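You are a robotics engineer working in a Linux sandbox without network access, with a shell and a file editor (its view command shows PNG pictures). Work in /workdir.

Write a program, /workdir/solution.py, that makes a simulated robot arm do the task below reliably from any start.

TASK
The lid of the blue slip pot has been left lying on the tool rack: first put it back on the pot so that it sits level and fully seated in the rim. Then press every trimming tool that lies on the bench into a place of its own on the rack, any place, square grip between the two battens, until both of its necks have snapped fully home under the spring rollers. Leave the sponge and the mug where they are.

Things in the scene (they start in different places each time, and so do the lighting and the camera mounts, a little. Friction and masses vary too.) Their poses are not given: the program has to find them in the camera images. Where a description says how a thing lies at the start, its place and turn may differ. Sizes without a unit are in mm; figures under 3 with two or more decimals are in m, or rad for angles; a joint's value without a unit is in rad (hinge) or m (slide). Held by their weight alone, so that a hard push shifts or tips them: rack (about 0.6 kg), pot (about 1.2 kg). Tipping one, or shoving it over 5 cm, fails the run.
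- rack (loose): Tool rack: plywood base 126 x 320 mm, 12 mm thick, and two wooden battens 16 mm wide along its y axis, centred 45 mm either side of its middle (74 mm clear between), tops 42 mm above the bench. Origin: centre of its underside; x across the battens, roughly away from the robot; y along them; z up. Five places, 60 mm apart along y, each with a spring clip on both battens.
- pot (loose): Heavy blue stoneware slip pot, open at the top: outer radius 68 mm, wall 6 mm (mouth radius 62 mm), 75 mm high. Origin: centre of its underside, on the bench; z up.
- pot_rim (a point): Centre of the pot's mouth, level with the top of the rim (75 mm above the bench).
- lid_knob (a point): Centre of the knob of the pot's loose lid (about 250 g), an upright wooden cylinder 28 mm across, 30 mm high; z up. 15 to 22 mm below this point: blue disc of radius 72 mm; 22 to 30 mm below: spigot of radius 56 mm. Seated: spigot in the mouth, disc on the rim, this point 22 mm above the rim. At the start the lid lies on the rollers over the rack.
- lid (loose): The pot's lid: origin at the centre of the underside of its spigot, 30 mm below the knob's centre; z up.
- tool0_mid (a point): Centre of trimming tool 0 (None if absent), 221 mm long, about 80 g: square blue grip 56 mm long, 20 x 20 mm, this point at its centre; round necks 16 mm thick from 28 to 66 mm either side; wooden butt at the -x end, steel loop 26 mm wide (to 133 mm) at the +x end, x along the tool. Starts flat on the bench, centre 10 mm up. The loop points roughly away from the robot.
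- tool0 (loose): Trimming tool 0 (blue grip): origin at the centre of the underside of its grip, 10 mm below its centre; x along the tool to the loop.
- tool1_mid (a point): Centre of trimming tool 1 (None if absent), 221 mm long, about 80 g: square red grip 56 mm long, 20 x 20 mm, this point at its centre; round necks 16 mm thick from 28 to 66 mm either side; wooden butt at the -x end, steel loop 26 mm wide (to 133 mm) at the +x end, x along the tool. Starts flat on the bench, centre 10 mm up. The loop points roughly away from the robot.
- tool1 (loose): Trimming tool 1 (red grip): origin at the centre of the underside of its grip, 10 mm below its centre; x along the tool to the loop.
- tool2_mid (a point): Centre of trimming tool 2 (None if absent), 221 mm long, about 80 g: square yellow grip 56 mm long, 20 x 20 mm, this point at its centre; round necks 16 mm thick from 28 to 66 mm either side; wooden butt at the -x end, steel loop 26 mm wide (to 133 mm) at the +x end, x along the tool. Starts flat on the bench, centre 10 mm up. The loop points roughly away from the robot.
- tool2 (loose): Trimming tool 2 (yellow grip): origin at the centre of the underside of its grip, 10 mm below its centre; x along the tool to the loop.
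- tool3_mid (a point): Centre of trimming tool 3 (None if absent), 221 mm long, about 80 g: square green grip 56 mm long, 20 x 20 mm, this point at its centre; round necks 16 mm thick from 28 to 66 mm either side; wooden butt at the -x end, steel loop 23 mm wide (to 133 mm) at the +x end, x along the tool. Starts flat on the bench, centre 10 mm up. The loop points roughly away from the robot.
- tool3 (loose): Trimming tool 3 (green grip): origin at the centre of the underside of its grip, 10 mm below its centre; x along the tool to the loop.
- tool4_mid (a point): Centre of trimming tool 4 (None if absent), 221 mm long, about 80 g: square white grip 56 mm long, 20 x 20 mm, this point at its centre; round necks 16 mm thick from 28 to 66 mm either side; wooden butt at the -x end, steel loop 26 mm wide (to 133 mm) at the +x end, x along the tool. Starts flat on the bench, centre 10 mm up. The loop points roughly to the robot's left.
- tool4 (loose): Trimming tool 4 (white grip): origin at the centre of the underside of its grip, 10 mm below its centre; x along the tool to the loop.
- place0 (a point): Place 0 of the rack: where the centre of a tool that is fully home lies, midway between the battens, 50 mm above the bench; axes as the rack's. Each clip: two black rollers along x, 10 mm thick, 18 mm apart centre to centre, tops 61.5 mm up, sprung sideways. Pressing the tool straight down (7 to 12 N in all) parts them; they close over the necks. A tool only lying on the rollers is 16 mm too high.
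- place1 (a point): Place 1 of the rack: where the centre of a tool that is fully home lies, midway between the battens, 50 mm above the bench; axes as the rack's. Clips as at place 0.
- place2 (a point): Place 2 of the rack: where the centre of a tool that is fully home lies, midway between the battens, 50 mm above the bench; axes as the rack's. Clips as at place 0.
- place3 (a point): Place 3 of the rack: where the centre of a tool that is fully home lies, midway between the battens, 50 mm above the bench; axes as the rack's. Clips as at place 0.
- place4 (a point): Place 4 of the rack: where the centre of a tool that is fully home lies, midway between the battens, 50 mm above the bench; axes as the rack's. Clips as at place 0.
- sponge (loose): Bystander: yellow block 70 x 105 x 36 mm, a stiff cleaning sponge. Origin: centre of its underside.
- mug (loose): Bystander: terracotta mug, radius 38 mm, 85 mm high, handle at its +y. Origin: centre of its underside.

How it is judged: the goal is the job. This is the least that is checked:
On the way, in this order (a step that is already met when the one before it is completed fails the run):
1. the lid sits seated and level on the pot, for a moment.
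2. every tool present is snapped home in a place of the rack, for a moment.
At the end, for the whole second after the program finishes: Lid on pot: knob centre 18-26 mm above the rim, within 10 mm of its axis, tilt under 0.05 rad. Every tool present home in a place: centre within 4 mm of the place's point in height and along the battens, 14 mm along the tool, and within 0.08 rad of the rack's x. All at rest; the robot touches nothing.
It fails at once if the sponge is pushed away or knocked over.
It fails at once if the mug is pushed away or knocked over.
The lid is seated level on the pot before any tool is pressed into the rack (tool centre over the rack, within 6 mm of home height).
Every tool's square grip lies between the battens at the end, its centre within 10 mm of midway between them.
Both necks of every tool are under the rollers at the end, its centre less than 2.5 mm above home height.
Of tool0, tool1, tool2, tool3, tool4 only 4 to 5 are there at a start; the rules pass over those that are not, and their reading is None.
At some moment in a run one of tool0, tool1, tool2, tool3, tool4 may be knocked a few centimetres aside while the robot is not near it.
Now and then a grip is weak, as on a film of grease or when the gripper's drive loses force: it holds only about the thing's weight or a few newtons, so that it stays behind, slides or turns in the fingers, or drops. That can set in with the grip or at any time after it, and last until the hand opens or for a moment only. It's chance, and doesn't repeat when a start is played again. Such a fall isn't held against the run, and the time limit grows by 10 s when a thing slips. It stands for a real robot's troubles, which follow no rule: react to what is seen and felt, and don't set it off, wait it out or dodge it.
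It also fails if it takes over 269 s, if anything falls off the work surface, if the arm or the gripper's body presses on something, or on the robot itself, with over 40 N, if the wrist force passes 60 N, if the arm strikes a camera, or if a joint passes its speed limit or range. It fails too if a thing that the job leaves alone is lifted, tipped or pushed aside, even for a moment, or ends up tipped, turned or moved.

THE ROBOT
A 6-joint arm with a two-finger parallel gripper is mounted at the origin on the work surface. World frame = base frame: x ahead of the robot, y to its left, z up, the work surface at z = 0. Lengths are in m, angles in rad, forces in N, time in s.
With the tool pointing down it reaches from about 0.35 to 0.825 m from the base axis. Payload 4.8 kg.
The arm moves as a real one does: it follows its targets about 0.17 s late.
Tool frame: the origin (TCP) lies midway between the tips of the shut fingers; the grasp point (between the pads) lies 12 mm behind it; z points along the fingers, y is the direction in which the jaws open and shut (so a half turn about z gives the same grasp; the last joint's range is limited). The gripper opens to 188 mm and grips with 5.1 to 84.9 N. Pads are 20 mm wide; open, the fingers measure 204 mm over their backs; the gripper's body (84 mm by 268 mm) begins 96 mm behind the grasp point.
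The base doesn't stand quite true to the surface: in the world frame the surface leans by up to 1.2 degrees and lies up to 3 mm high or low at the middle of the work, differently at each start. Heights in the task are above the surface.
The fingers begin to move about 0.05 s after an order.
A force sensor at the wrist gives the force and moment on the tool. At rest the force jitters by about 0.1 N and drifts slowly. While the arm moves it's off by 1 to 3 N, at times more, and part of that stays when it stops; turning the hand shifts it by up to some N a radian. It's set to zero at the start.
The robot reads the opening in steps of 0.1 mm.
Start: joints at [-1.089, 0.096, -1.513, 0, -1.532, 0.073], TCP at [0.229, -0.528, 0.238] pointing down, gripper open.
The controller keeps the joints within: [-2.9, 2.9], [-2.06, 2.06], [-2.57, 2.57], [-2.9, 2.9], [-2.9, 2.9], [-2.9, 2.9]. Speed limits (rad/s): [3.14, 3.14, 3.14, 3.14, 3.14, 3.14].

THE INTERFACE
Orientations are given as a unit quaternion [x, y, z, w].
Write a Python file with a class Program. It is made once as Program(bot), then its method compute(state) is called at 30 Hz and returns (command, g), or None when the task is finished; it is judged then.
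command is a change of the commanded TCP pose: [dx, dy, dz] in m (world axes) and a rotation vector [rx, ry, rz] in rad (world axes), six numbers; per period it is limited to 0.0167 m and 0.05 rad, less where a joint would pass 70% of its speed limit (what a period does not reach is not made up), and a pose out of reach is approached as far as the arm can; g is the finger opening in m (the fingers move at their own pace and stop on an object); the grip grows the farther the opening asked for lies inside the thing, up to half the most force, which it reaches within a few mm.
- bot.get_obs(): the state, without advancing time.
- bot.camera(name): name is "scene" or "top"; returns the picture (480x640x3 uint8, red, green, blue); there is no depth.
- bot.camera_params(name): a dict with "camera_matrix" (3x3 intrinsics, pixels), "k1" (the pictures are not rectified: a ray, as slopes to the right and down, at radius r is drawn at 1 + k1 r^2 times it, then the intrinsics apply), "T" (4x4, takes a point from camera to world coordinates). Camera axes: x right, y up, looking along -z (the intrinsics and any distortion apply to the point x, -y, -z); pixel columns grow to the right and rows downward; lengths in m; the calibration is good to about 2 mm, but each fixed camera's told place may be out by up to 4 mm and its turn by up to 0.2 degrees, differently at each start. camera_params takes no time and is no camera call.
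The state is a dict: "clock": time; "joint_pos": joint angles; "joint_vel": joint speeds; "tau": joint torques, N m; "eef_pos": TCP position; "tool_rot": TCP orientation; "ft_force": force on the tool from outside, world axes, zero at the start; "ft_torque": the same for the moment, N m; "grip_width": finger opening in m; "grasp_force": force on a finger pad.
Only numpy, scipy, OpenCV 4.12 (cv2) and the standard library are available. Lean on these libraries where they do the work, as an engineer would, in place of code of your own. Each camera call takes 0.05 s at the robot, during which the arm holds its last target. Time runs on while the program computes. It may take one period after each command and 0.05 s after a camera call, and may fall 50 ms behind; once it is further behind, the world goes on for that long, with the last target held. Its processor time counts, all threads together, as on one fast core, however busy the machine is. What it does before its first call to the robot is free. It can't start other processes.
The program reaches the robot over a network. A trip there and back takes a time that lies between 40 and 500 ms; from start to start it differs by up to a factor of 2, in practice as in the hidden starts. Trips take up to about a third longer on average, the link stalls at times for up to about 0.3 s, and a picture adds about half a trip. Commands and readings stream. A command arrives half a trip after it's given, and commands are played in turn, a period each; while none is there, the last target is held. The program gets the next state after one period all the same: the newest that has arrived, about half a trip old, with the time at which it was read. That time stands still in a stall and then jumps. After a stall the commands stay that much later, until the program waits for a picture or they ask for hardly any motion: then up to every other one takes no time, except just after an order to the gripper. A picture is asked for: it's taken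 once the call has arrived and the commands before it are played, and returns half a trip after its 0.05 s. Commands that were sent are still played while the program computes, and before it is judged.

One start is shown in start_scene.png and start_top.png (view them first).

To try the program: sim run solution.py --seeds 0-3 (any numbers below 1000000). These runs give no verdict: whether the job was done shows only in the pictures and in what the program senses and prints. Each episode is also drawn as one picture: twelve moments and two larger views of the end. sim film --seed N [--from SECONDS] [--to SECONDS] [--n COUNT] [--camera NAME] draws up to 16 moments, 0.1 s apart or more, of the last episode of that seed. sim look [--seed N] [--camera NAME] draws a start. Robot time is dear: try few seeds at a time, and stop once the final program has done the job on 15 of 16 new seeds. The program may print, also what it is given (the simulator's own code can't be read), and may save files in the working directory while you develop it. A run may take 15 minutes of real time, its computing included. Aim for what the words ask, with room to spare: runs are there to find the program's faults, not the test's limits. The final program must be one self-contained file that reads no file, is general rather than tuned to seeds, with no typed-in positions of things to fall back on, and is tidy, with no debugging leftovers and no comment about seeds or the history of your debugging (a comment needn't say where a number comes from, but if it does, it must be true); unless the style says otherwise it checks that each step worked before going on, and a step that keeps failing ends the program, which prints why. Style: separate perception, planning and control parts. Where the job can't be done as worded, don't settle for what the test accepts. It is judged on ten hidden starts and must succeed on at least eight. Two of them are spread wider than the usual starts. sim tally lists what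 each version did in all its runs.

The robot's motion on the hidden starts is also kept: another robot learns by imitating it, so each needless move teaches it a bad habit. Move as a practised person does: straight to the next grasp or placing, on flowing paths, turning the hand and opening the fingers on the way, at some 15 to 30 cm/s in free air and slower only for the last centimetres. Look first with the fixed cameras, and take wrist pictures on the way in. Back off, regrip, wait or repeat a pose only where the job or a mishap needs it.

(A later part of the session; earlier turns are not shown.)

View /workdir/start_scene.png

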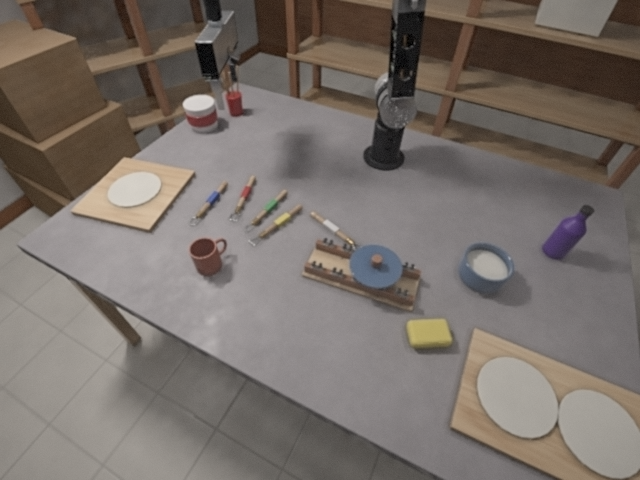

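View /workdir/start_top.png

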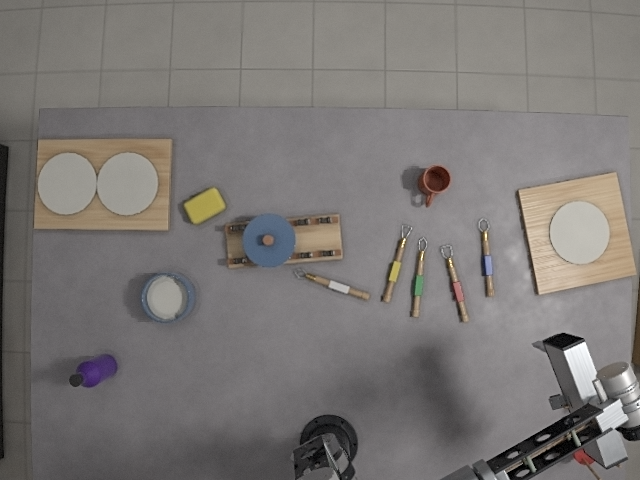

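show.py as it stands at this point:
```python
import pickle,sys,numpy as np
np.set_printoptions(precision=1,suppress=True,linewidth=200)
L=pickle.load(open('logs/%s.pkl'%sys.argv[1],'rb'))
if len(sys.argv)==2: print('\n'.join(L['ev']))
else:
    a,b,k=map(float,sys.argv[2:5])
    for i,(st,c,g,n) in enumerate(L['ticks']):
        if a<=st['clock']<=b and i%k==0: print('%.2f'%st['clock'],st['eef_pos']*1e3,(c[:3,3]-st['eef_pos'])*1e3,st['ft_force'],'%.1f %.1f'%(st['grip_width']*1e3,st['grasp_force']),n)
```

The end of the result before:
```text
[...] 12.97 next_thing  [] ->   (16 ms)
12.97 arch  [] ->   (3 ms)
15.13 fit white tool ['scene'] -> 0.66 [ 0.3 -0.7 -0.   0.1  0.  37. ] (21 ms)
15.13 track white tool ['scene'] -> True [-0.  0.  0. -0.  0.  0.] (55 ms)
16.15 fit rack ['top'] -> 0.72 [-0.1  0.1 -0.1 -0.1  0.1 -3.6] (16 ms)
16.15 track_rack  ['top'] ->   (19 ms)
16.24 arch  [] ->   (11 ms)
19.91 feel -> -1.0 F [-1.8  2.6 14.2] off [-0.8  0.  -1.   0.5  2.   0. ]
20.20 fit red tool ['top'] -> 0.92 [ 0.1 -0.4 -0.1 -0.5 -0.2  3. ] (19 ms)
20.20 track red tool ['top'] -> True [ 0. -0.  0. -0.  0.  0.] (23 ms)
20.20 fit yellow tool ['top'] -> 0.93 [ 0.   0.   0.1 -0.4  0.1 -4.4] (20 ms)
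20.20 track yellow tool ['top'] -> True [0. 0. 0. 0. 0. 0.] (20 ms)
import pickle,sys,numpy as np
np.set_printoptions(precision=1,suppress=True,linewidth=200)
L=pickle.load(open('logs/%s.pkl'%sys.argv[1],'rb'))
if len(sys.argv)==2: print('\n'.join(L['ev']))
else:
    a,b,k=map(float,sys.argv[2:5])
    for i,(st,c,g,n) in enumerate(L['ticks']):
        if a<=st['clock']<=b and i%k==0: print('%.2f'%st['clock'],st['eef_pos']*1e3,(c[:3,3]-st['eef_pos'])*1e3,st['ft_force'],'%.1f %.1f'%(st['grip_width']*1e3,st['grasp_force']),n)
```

```bash
cd /workdir && python3 show.py 20728 4.5 10.2 2; echo; python3 show.py 20728 15.5 17.7 2; echo; python3 show.py 68528 8.4 10.5 2; cat t9.py ov.py; for k in logs/*.pkl; do k=$(basename $k .pkl); echo $k $(python3 show.py $k | grep feel | cut -d' ' -f4 | tr '\n' ' '); done
```

```text
4.54 [521.6 176.  124.3] [ 4.   0.1 -3.4] [-0.1 -0.1 -0.4] 60.0 0.0 pick/settle/wait_until
4.60 [521.9 176.1 124.2] [ 0.   0.  -0.1] [-0.2  0.2 -0.2] 60.0 0.0 pick/lower_around/slide/follow
4.67 [522.1 176.2 124.1] [-0.1 -0.1 -1. ] [-0.1  0.2 -0.2] 60.0 0.0 pick/lower_around/slide/follow
4.74 [522.2 176.2 124. ] [ 0.1 -0.1 -4.1] [-0.   0.  -0.1] 60.0 0.0 pick/lower_around/slide/follow
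4.80 [522.3 176.3 124. ] [ 0.6 -0.2 -8.8] [-0.1  0.1 -0.1] 60.0 0.0 pick/lower_around/slide/follow
4.88 [522.6 176.4 123.7] [  0.9  -0.3 -13.7] [-0.1  0.1 -0.3] 60.0 0.0 pick/lower_around/slide/follow
4.94 [523.2 176.7 122.8] [  0.7  -0.6 -18. ] [-0.5 -0.2 -0.4] 60.0 0.0 pick/lower_around/slide/follow
5.01 [524.2 177.1 121.1] [  0.3  -1.  -21.4] [-0.4  0.1  0.7] 60.0 0.0 pick/lower_around/slide/follow
5.08 [525.3 177.6 117.3] [ -0.2  -1.5 -22.8] [-0.1 -0.6  0.9] 60.0 0.0 pick/lower_around/slide/follow
5.14 [525.3 177.6 111.8] [  0.3  -1.5 -22.4] [-0.9 -0.4 -0.1] 60.0 0.0 pick/lower_around/slide/follow
5.21 [525.5 177.2 106.3] [  0.6  -1.1 -21. ] [ 0.7  0.2 -0.1] 60.0 0.0 pick/lower_around/slide/follow
5.28 [525.9 176.7 100.7] [  0.4  -0.6 -17.5] [ 0.2 -0.1 -0.1] 60.0 0.0 pick/lower_around/slide/follow
5.34 [526.3 176.2  95.3] [  0.   -0.  -12.5] [-0.6  0.1  0.8] 60.0 0.0 pick/lower_around/slide/follow
5.42 [526.5 176.   89.8] [-0.2  0.1 -6.9] [ 0.2  0.9 -0.6] 60.0 0.0 pick/lower_around/arrive/wait_until
5.47 [526.6 175.9  86.6] [-0.3  0.2 -3.8] [ 0.1  0.  -0.4] 60.0 0.0 pick/wait
5.55 [526.8 175.9  84.4] [-0.5  0.3 -1.5] [ 0.3  0.1 -0.5] 60.0 0.0 pick/grip_firmly/wait_until
5.60 [527.  175.9  83.7] [-0.7  0.3 -0.8] [ 0.1 -0.  -0.5] 60.0 0.0 pick/grip_firmly/wait_until
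5.61 [527.  175.9  83.6] [-0.7  0.3 -0.7] [ 0.1  0.3 -0.4] 59.7 0.0 pick/grip_firmly/wait_until
5.61 [527.  175.9  83.6] [-0.7  0.3 -0.7] [ 0.1  0.3 -0.4] 59.7 0.0 pick/grip_firmly/wait_until
5.61 [527.  175.9  83.6] [-0.7  0.3 -0.7] [ 0.1  0.3 -0.4] 59.7 0.0 pick/grip_firmly/wait_until
5.88 [527.1 175.8  83. ] [-0.8  0.3  0.6] [-0.2  0.5  0.3] 27.2 42.5 seat_lid/travel/follow
5.94 [527.1 175.8  83. ] [-0.8  0.3  4.6] [-0.2  0.4  0.4] 27.2 42.5 seat_lid/travel/follow
6.01 [527.1 175.8  83. ] [-0.8  0.4 13.5] [-0.1  0.2  0.3] 27.2 42.5 seat_lid/travel/follow
6.05 [527.1 175.8  83. ] [-1.2  1.2 23.8] [-0.2  0.3  0.5] 27.2 42.5 seat_lid/travel/follow
6.15 [527.1 175.8  83. ] [-2.5  4.4 30.3] [-0.3  0.3  0.4] 27.2 42.5 seat_lid/travel/follow
6.21 [527.1 175.8  83. ] [-5.5 11.6 32.3] [-0.2  0.1  0.5] 27.2 42.5 seat_lid/travel/follow
6.28 [527.1 175.8  83. ] [-10.3  22.9  32.3] [-0.3  0.1  0.5] 27.2 42.5 seat_lid/travel/follow
6.35 [527.1 175.8  83. ] [-16.4  37.5  32. ] [0.1 0.3 0.2] 27.2 42.5 seat_lid/travel/follow
6.40 [525.  175.2  83.9] [-21.2  54.1  30.7] [ 0.6  0.3 -5.3] 27.2 42.4 seat_lid/travel/follow
6.47 [520.9 173.5  91.8] [-23.9  72.2  22.4] [-4.2 -1.2 -1.6] 27.2 42.4 seat_lid/travel/follow
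6.54 [523.6 174.6 101.1] [-33.5  87.5  12.8] [ 0.5  0.5 -1.4] 27.2 42.4 seat_lid/travel/follow
6.60 [526.2 176.1 107.3] [-43.  102.4   6.2] [ 1.1 -4.4 -1.7] 27.2 42.5 seat_lid/travel/follow
6.68 [522.9 188.7 111.6] [-46.7 106.2   1.5] [ 0.1  0.8 -1.3] 27.2 42.4 seat_lid/travel/follow
6.74 [517.2 200.3 112.4] [-47.9 111.    0.4] [-1.1  0.1 -0.6] 27.2 42.4 seat_lid/travel/follow
6.81 [511.  213.5 112.6] [-48.6 114.1  -0.2] [-0.3 -2.4 -1.1] 27.2 42.4 seat_lid/travel/follow
6.87 [504.9 227.2 112.9] [-49.3 116.8  -0.8] [-0.6  0.5 -2.2] 27.2 42.5 seat_lid/travel/follow
6.95 [496.6 247.5 114.4] [-48.  112.8  -2.7] [ 0.9  0.4 -3.3] 27.2 42.4 seat_lid/travel/follow
7.01 [490.7 262.2 115.3] [-48.7 113.7  -4. ] [ 1.   0.2 -1.7] 27.2 42.5 seat_lid/travel/follow
7.08 [484.  278.5 115.3] [-47.5 110.5  -4.3] [-0.3  1.  -2.5] 27.2 42.4 seat_lid/travel/follow
7.15 [476.2 296.8 114.9] [-43.6 101.4  -4.2] [-0.6  0.  -0.6] 27.2 42.5 seat_lid/travel/follow
7.21 [470.2 311.1 114.7] [-39.7  92.2  -4.1] [ 0.4 -0.5 -2.4] 27.2 42.5 seat_lid/travel/follow
7.28 [463.3 327.4 114.3] [-33.5  77.7  -3.8] [ 0.3  0.2 -2.5] 27.2 42.5 seat_lid/travel/follow
7.35 [455.6 345.7 113.9] [-26.   59.6  -3.4] [ 1.4 -0.5 -2.2] 27.2 42.4 seat_lid/travel/follow
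7.40 [450.5 357.7 113.7] [-20.9  47.7  -3.1] [ 1.2  0.9 -3. ] 27.2 42.5 seat_lid/arrive/wait_until
7.47 [443.2 374.7 113.2] [-13.5  30.7  -2.7] [-0.4  1.2 -2.4] 27.2 42.5 seat_lid/arrive/wait_until
7.54 [436.9 388.7 112.9] [-7.3 16.7 -2.4] [-1.1  0.4 -1.1] 27.2 42.5 seat_lid/arrive/wait_until
7.62 [432.6 399.8 112.5] [-2.9  5.6 -1.9] [-1.1  1.4 -1.5] 27.2 42.4 seat_lid/arrive/wait_until
7.67 [431.8 402.  112.1] [-2.2  3.3 -1.5] [ 0.5 -0.3 -1.5] 27.2 42.4 seat_lid/arrive/wait_until
8.04 [430.4 405.2 110.4] [-0.7  0.2 -0.2] [ 0.1 -0.1 -2.3] 27.2 42.4 seat_lid/slide/follow
8.10 [430.4 405.2 110.4] [-0.7  0.2 -1.7] [ 0.  -0.2 -2.3] 27.2 42.4 seat_lid/slide/follow
8.17 [430.4 405.1 110.3] [-0.7  0.3 -4.7] [ 0.  -0.1 -2.3] 27.2 42.5 seat_lid/slide/follow
8.23 [430.4 405.1 110.3] [-0.6  0.3 -8.5] [ 0.  -0.2 -2.2] 27.2 42.5 seat_lid/slide/follow
8.30 [430.5 405.  110. ] [ -0.6   0.4 -11.8] [-0.1 -0.2 -2.2] 27.2 42.4 seat_lid/slide/follow
8.38 [430.7 405.1 109.3] [ -0.7   0.4 -13.4] [-0.4 -0.7 -1.8] 27.2 42.4 seat_lid/slide/follow
8.43 [431.3 405.7 107.8] [ -1.3  -0.1 -12.6] [ 0.4 -0.3 -0.7] 27.2 42.5 seat_lid/slide/follow
8.50 [431.7 406.4 104. ] [-1.7 -0.9 -9. ] [ 0.4  0.3 -1.5] 27.2 42.4 seat_lid/fd/feel_down
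8.57 [431.5 406.5 100.3] [-1.5 -0.9 -5.3] [-0.5  0.5 -2.5] 27.2 42.5 seat_lid/fd/feel_down
8.62 [431.1 406.1  98. ] [-1.2 -0.6 -3.1] [-0.5  0.3 -2.8] 27.2 42.4 seat_lid/fd/feel_down
8.69 [431.  405.8  96.5] [-0.9 -0.3 -2.7] [-0.3  0.2 -2.6] 27.2 42.4 seat_lid/fd/feel_down
8.77 [430.9 405.7  95.8] [-0.9 -0.2 -2.8] [-0.2  0.4 -2.3] 27.2 42.5 seat_lid/fd/feel_down
8.83 [430.9 405.7  95.4] [-0.9 -0.2 -3. ] [-0.2  0.5 -2.2] 27.2 42.5 seat_lid/fd/feel_down
8.90 [430.9 405.7  94.7] [-0.8 -0.2 -3. ] [-0.1  0.6 -1.7] 27.2 42.4 seat_lid/fd/feel_down
8.97 [430.8 405.6  93.8] [-0.7 -0.1 -2.9] [-0.3  0.4 -1.8] 27.2 42.5 seat_lid/fd/feel_down
9.01 [430.7 405.5  93.3] [-0.6 -0.  -3.1] [-0.  -0.1 -1.6] 27.2 42.4 seat_lid/fd/feel_down
9.10 [430.7 405.5  92.3] [-0.6 -0.  -2.8] [ 0.1  0.4 -1.8] 27.2 42.5 seat_lid/fd/feel_down
9.17 [430.7 405.5  91.6] [-0.6  0.  -2.9] [-0.2  0.4 -2.3] 27.2 42.5 seat_lid/fd/feel_down
9.23 [430.7 405.5  91. ] [-0.5  0.  -2.9] [ 0.3 -0.  -2. ] 27.2 42.4 seat_lid/fd/feel_down
9.31 [430.7 405.5  90.4] [-0.5 -0.  -2.9] [ 0.   0.4 -1.8] 27.2 42.4 seat_lid/fd/feel_down
9.37 [430.7 405.5  89.8] [-0.5 -0.  -2.9] [-0.1  0.5 -2.3] 27.2 42.5 seat_lid/fd/feel_down
9.43 [430.7 405.5  89. ] [-0.5 -0.  -2.9] [-0.2  0.4 -2.3] 27.2 42.5 seat_lid/fd/feel_down
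9.50 [430.8 405.5  88.5] [-0.5 -0.  -3.2] [-0.3  0.1 -0.5] 27.2 42.5 seat_lid/fd/feel_down
9.57 [430.9 405.4  88.3] [0. 0. 0.] [-0.6 -0.1  1.4] 27.2 42.5 seat_lid/recoil
9.64 [431.  405.4  88.2] [-0.1 -0.   0.1] [-0.8 -0.1  3.9] 27.2 42.5 seat_lid/recoil/wait
9.70 [431.  405.4  88.1] [-0.1  0.1  0.3] [-1.  -0.2  7.1] 27.2 42.5 seat_lid/release/wait_open/wait_until
10.07 [431.  404.9  87.1] [-0.2  0.5  1.3] [ 0.2  0.5 -0.3] 45.9 0.0 brake
10.14 [430.9 404.8  87.1] [-0.1  0.6  1.2] [-0.1 -0.   0.3] 46.0 0.0 brake

15.55 [429.2 404.7  89.5] [-0.2  1.  23.8] [-1.2  1.  -3.9] 27.2 42.4 seat_lid/travel/follow
15.60 [428.  403.1  92.9] [ 0.7  2.5 18.4] [-1.8  0.4 -3. ] 27.2 42.4 seat_lid/travel/follow
15.68 [429.2 402.9 101. ] [-0.6  2.7  8.9] [-0.5 -1.2 -1.2] 27.2 42.4 seat_lid/travel/follow
15.74 [429.9 404.7 107.9] [-1.4  0.8  1.7] [ 0.6  0.8 -0.9] 27.2 42.4 seat_lid/travel/follow
15.81 [429.8 405.5 111.3] [-1.3  0.1 -1.7] [ 0.5  0.3 -1. ] 27.2 42.4 seat_lid/slide/follow
16.13 [428.1 405.2 109. ] [ 0.4  0.3 -0.1] [-0.2  0.2 -2.1] 27.2 42.4 seat_lid/slide/follow
16.19 [428.1 405.2 109. ] [ 0.4  0.1 -2.4] [-0.1  0.2 -2.2] 27.2 42.4 seat_lid/slide/follow
16.27 [428.2 405.3 108.9] [ 0.3 -0.1 -5.9] [ 0.   0.2 -2. ] 27.2 42.4 seat_lid/slide/follow
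16.33 [428.2 405.3 108.7] [ 0.3 -0.4 -9.3] [ 0.1  0.1 -1.9] 27.2 42.4 seat_lid/slide/follow
16.40 [428.3 405.4 108.1] [  0.2  -0.7 -11.8] [ 0.   0.  -1.6] 27.2 42.4 seat_lid/slide/follow
16.48 [428.4 405.5 106.9] [  0.   -1.  -12.1] [-0.3 -0.2 -1.9] 27.2 42.4 seat_lid/slide/follow
16.53 [428.5 405.7 105.4] [ -0.1  -1.1 -10.8] [ 0.1  0.  -0.9] 27.2 42.4 seat_lid/slide/follow
16.61 [428.3 405.5 101.5] [ 0.1 -1.  -6.9] [-0.1  0.5 -2.7] 27.2 42.4 seat_lid/fd/feel_down
16.67 [427.8 405.3  98.7] [ 0.6 -0.8 -4.1] [-0.3  0.7 -2.6] 27.2 42.4 seat_lid/fd/feel_down
16.73 [427.5 405.2  96.6] [ 0.9 -0.7 -2.7] [-0.5  0.3 -2.5] 27.2 42.4 seat_lid/fd/feel_down
16.81 [427.6 405.   95.5] [ 0.8 -0.5 -2.7] [-0.1 -0.1 -2.4] 27.2 42.4 seat_lid/fd/feel_down
16.88 [427.8 404.8  94.9] [ 0.7 -0.3 -2.9] [-0.6  0.2 -2.2] 27.2 42.4 seat_lid/fd/feel_down
16.93 [427.9 404.7  94.3] [ 0.6 -0.2 -3. ] [-0.4  0.  -2. ] 27.2 42.4 seat_lid/fd/feel_down
17.00 [428.  404.5  93.5] [ 0.5 -0.1 -2.9] [-0.9  0.3 -2.2] 27.2 42.4 seat_lid/fd/feel_down
17.06 [428.  404.4  92.5] [ 0.5  0.1 -2.8] [-0.5  0.2 -2.4] 27.2 42.4 seat_lid/fd/feel_down
17.14 [428.1 404.2  91.4] [ 0.4  0.3 -2.7] [-0.4  0.2 -2.3] 27.2 42.4 seat_lid/fd/feel_down
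17.20 [428.1 404.2  90.7] [ 0.4  0.3 -2.9] [ 0.  0. -2.] 27.2 42.4 seat_lid/fd/feel_down
17.27 [428.3 404.1  90.1] [ 0.2  0.3 -3.2] [ 0.2 -0.1 -0.7] 27.2 42.3 seat_lid/fd/feel_down
17.33 [428.5 404.2  89.7] [0. 0. 0.] [0.5 0.2 0.9] 27.2 42.3 seat_lid/recoil
17.40 [428.7 404.2  89.2] [-0.2 -0.   0.5] [0.5 0.7 3.1] 27.2 42.3 seat_lid/recoil/wait
17.48 [428.8 404.3  88.9] [-0.3 -0.1  0.8] [0.8 1.3 6.2] 27.2 42.3 seat_lid/release/wait_open/wait_until

8.43 [402.3 426.6 114.6] [-0.5  1.7 -1.1] [ 0.2  0.4 -4.5] 27.2 42.4 seat_lid/slide/follow
8.64 [402.1 427.3 113.7] [-0.2  1.  -1. ] [ 0.2  0.5 -4.1] 27.2 42.4 seat_lid/slide/follow
8.71 [402.1 427.3 113.6] [-0.2  1.  -3.1] [ 0.3  0.6 -4. ] 27.2 42.4 seat_lid/slide/follow
8.78 [402.  427.3 113.4] [-0.2  1.  -6.5] [ 0.4  0.5 -4.1] 27.2 42.4 seat_lid/slide/follow
8.84 [402.  427.2 113.1] [ -0.2   1.1 -10. ] [ 0.1  0.1 -4.2] 27.2 42.4 seat_lid/slide/follow
8.91 [402.  427.3 112.6] [ -0.1   1.1 -12.4] [ 0.2  0.2 -3.8] 27.2 42.4 seat_lid/slide/follow
8.97 [402.7 427.7 111.5] [ -0.8   0.6 -12.8] [ 0.4  0.3 -2.7] 27.2 42.4 seat_lid/slide/follow
9.04 [403.4 428.6 108.4] [ -1.5  -0.2 -10. ] [ 0.1  0.1 -3.2] 27.2 42.4 seat_lid/slide/follow
9.11 [403.4 428.8 104.6] [-1.5 -0.5 -6.2] [-0.6  0.3 -4.2] 27.2 42.4 seat_lid/fd/feel_down
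9.18 [402.9 428.1 101.7] [-1.   0.2 -3.3] [-0.3  0.5 -4.5] 27.2 42.4 seat_lid/fd/feel_down
9.24 [402.6 427.8 100.1] [-0.7  0.5 -2.7] [ 0.2  0.5 -4.1] 27.2 42.4 seat_lid/fd/feel_down
9.31 [402.6 427.7  99.4] [-0.7  0.6 -2.8] [ 0.7  0.1 -4.4] 27.2 42.4 seat_lid/fd/feel_down
9.38 [402.6 427.7  99. ] [-0.7  0.7 -3. ] [ 0.4  0.5 -4. ] 27.2 42.4 seat_lid/fd/feel_down
9.43 [402.6 427.6  98.4] [-0.7  0.7 -3. ] [ 0.4  0.2 -3.3] 27.2 42.4 seat_lid/fd/feel_down
9.51 [402.5 427.5  97.4] [-0.6  0.9 -2.8] [ 0.1  0.6 -4.1] 27.2 42.4 seat_lid/fd/feel_down
9.57 [402.4 427.4  96.6] [-0.5  0.9 -2.8] [ 0.7  0.3 -4.1] 27.2 42.4 seat_lid/fd/feel_down
9.64 [402.4 427.3  95.9] [-0.5  1.  -2.8] [ 0.2  0.5 -4. ] 27.2 42.4 seat_lid/fd/feel_down
9.71 [402.4 427.3  95.2] [-0.5  1.  -2.8] [ 0.2  0.2 -4. ] 27.2 42.4 seat_lid/fd/feel_down
9.78 [402.3 427.3  94.4] [-0.5  1.  -2.8] [ 0.2  0.7 -4.3] 27.2 42.4 seat_lid/fd/feel_down
9.83 [402.3 427.3  93.8] [-0.4  1.  -2.9] [ 0.   0.3 -4. ] 27.2 42.4 seat_lid/fd/feel_down
9.91 [402.3 427.3  92.9] [-0.4  1.  -2.8] [ 0.   0.7 -3.9] 27.2 42.4 seat_lid/fd/feel_down
9.97 [402.3 427.2  92.2] [-0.4  1.  -3. ] [-0.2  0.5 -3.2] 27.2 42.4 seat_lid/fd/feel_down
10.04 [402.4 427.3  92. ] [0. 0. 0.] [-0.1  0.  -0.1] 27.2 42.5 seat_lid/recoil
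10.11 [402.4 427.3  92. ] [-0.  0.  0.] [-0.6  0.3  2.5] 27.2 42.5 seat_lid/recoil/wait
10.18 [402.4 427.3  92. ] [-0.  0.  0.] [-0.9  0.7  5.4] 27.2 42.5 seat_lid/release/wait_open/wait_until
from ov import *
ims=[]
for a in sys.argv[1:]:
    k,t,name,w=a.split(',')
    L=load(k); P=L['pics']; i=min((i for i in range(len(P)) if P[i]['name']==name),key=lambda i:abs(P[i]['t']-float(t)))
    j=i
    while j<len(P)-1 and P[j]['t']<P[i]['t']+.6: j+=1
    sc=rebuild(L,P[j] if w.islower() else P[i]); b=[b for b in sc.things if b.name.startswith(w.lower())][0]
    ims.append(crop(sc,P[i],b.pose[:3,3]))
if len(ims)%2: ims.append(ims[0]*0)
cv2.imwrite('pics/d.png',np.vstack([np.hstack(ims[i:i+2]) for i in range(0,len(ims),2)])[...,::-1])
import pickle,sys,numpy as np,cv2
from solution import *
def load(k): return pickle.load(open('logs/%s.pkl'%k,'rb'))
def rebuild(L,p):
    class B:
        def camera_params(s,n): return L['params'][n]
    sc=Scene(B())
    for n in p['names'][3:]:
        m={'lid':LID,'pot':POT,'rack':RACK,'mug':MUG,'sponge':SPONGE}.get(n) or tool_model(n.split()[0])
        b=Body(n,None,m); sc.filter.bodies.append(b)
        if n in p['things']:
            sc.things.append(b)
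            if 'tool' in n: sc.tools.append(b)
        if n in('lid','pot','rack'): setattr(sc,n,b)
    sc.filter.restore(p['saved']); return sc
def view(sc,p): return View(sc.cameras[p['name']],p['im'],Body('hand',p['hand'],hand_model(p['width'])))
def crop(sc,p,centre,z=6,h=50,w=70,over=True):
    v=view(sc,p); im=cv2.resize(p['im'],None,fx=z,fy=z,interpolation=cv2.INTER_CUBIC); im=np.clip(im*1.25,0,255).astype(np.uint8)
    if over:
      for b in sc.things:
        if any(x.fitted for x in b.model.parts):
            for q in v.outline(b,[o for o in sc.things if o is not b])[1]: cv2.circle(im,tuple(np.rint((q+.5)*z-.5).astype(int)),1,(0,255,0) if 'tool' in b.name else (255,0,255),-1)
    u=v.camera.project(centre[None])[0].astype(int); u=np.clip(u,(w,h),(640-w,480-h))
    im=im[(u[1]-h)*z:(u[1]+h)*z,(u[0]-w)*z:(u[0]+w)*z].copy(); cv2.putText(im,'%.1f %s'%(p['t'],p['name']),(5,20),0,.7,(255,255,0),2); return im
if __name__=='__main__':
    L=load(sys.argv[1]); ims=[]
    for t in sys.argv[2:]:
        p=min(L['pics'],key=lambda p:abs(p['t']-float(t.rstrip('r')))); sc=rebuild(L,p)
        ims.append(crop(sc,p,sc.rack.pose[:3,3]+[0,0,.05] if t[-1]=='r' else p['hand'][:3,3]))
    if len(ims)%2: ims.append(ims[0]*0)
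    cv2.imwrite('pics/d.png',np.vstack([np.hstack(ims[i:i+2]) for i in range(0,len(ims),2)])[...,::-1])
06117 0.4 None -0.4 -4.9 -1.6 -2.1
20728 4.3 6.1 5.8 5.6 5.1 8.6
21021 9.4 -1.5 None 1.3 -2.6 None 17.9 2.5 -2.9
21594 0.5 0.1 None -0.2 -0.1 -0.2
27035 -0.5 17.0 -0.7 None 1.2 -2.4 -2.0 -1.4
45333 -0.9 0.7 -0.5 -0.3 0.4
51515 8.5 0.1 0.3 None -0.0 -0.2 -1.0
53349 9.0 1.6 -1.7 -3.3 None -0.1 -2.4
56614 8.9 2.4 0.9 None 1.6 None -0.1 0.7
68528 4.6 -1.0 0.4 0.6 1.3
90947 1.6 -0.3 -0.9 -0.1 -6.0 -0.2 -0.4
91954 1.0 3.3 -1.1 None -1.1 -1.7 None -0.4
96302 0.4 -1.2 19.6 None -0.6 18.3 None 1.3 -1.2
probe
Traceback (most recent call last):
  File "/workdir/show.py", line 4, in <module>
    if len(sys.argv)==2: print('\n'.join(L['ev']))
                                         ~^^^^^^
TypeError: tuple indices must be integers or slices, not str
```

```bash
cd /workdir && sed -i "s/.get(n) or tool_model/.get(n) or tool_model/" ov.py && python3 t9.py 20728,0.3,scene,pot 20728,0.3,top,pot 20728,12.4,scene,POT 20728,12.4,top,POT 20728,7.9,scene,POT 68528,12.9,scene,POT; python3 - <<'EOF'
from ov import *
np.set_printoptions(precision=1,suppress=True,linewidth=200)
import glob
for f in sorted(glob.glob('logs/[0-9]*.pkl')):
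    k=f[5:10]; L=load(k)
    out=[]
    try:
      for p in L['pics'][2:4]+L['pics'][-1:]:
        sc=rebuild(L,p); P=sc.filter.covariance; s=sc.filter.slots(sc.pot)
        out.append((coordinates(sc.bench.pose)[2:5]*1e3, sc.pot.pose[:3,3]*1e3, np.sqrt(np.diag(P)[s][:3])*1e3))
      print(k,[e.split()[3] for e in L['ev'] if 'feel' in e][:1],*out[0],'|',*out[1],'|',*out[2])
    except Exception as e: print(k,e)
EOF
```

View /workdir/pics/d.png

```text
06117 ['0.4'] [ 0.4 14.2 -1.5] [557.7 272.3   4.3] [2.5 2.3 1.9] | [ 0.4 14.2 -1.5] [557.7 272.3   4.3] [2.5 2.3 1.9] | [ 0.3 14.4 -2.2] [558.6 272.7   4.2] [1.8 0.9 1.7]
20728 ['4.3'] [ -1.8  -6.  -19.7] [430.7 404.9  -6.6] [2.6 2.4 2.1] | [ -1.7  -6.4 -19.5] [430.9 404.9  -6.7] [2.6 1.  2.1] | [ -2.9  -8.1 -20.1] [429.3 403.6  -8.6] [2.4 0.7 1.9]
21021 ['9.4'] [-0.9 -2.  -8.7] [363.5 304.2  -3.1] [2.6 2.4 2.1] | [-0.9 -2.  -8.7] [363.5 304.2  -3.1] [2.6 2.4 2.1] | [-2.2 -0.6 -6.7] [363.  303.5  -3.6] [2.5 0.9 1.9]
21594 ['0.5'] [-0.7 10.5 -1.5] [507.2 400.4   3.4] [2.6 2.4 2.1] | [-0.7 10.6 -1.7] [507.3 400.1   3.5] [2.6 0.9 2.1] | [-1.4 10.6  0.5] [506.9 400.2   2.8] [2.5 0.9 2. ]
27035 ['-0.5'] [ -1.5  -4.7 -13.2] [544.2 289.7  -2.9] [2.5 2.3 1.9] | [ -1.4  -5.1 -12.9] [544.2 288.2  -3. ] [2.5 0.9 1.9] | [ -2.4  -3.5 -11.6] [543.9 288.3  -3.5] [2.5 0.9 1.8]
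45333 ['-0.9'] [-0.6 16.5  4.2] [396.9 407.3   6.8] [2.6 2.4 2.1] | [-0.8 16.7  5.3] [396.5 407.4   6.8] [2.5 1.  2.1] | [-1.3 15.7  5.6] [396.  407.4   6.1] [2.5 1.  2.1]
51515 ['8.5'] [-2.  14.9 -3.7] [491.5 445.5   4.5] [2.5 2.4 2.2] | [-2.  14.9 -3.7] [491.5 445.5   4.5] [2.5 2.4 2.2] | [-3.4 16.1 -1.3] [491.6 444.8   3.7] [2.5 0.9 1.9]
53349 ['9.0'] [-0.4  4.9  2.7] [409.9 269.7   1.2] [2.6 2.4 2. ] | [-0.4  4.9  2.7] [409.9 269.7   1.2] [2.6 2.4 2. ] | [-1.3  7.2  5.1] [413.2 276.9   1.4] [2.5 1.  1.8]
56614 ['8.9'] [ -1.  -14.3 -17.4] [366.5 344.1  -9.2] [2.6 2.4 2.1] | [ -1.  -14.3 -17.4] [366.5 344.1  -9.2] [2.6 2.4 2.1] | [ -2.6 -14.2 -15.2] [365.1 343.5 -10.4] [2.5 1.  1.9]
68528 ['4.6'] [-1.  -8.5  6.3] [400.7 427.5  -3.7] [2.6 2.5 2.2] | [-1.1 -8.7  6.6] [400.7 427.5  -3.8] [2.6 1.  2.2] | [-2.  -8.8  8.1] [397.  430.3  -4.6] [2.6 1.1 2. ]
90947 ['1.6'] [ -1.6   3.9 -22.6] [413.9 391.7  -3.2] [2.6 2.4 2.2] | [ -1.6   3.7 -22.4] [413.9 392.5  -3.3] [2.6 1.  2.1] | [ -3.    4.3 -23.2] [413.1 392.7  -4.5] [2.6 1.  2.1]
91954 ['1.0'] [-1.5 -0.1  7.3] [462.9 445.8  -1. ] [2.6 2.5 2.2] | [-1.1 -0.9  7.7] [463.4 441.5  -0.9] [2.6 0.9 2.1] | [-2.6 -0.5 10.1] [462.6 441.7  -2. ] [2.5 0.9 2. ]
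96302 ['0.4'] [-0.9 14.  -9.4] [429.9 419.2   3.8] [2.6 2.4 2.2] | [-0.9 14.  -9.4] [429.9 419.2   3.8] [2.6 2.4 2.2] | [-1.8 16.1 -5.7] [430.5 417.7   4.1] [2.6 1.  2. ]
```

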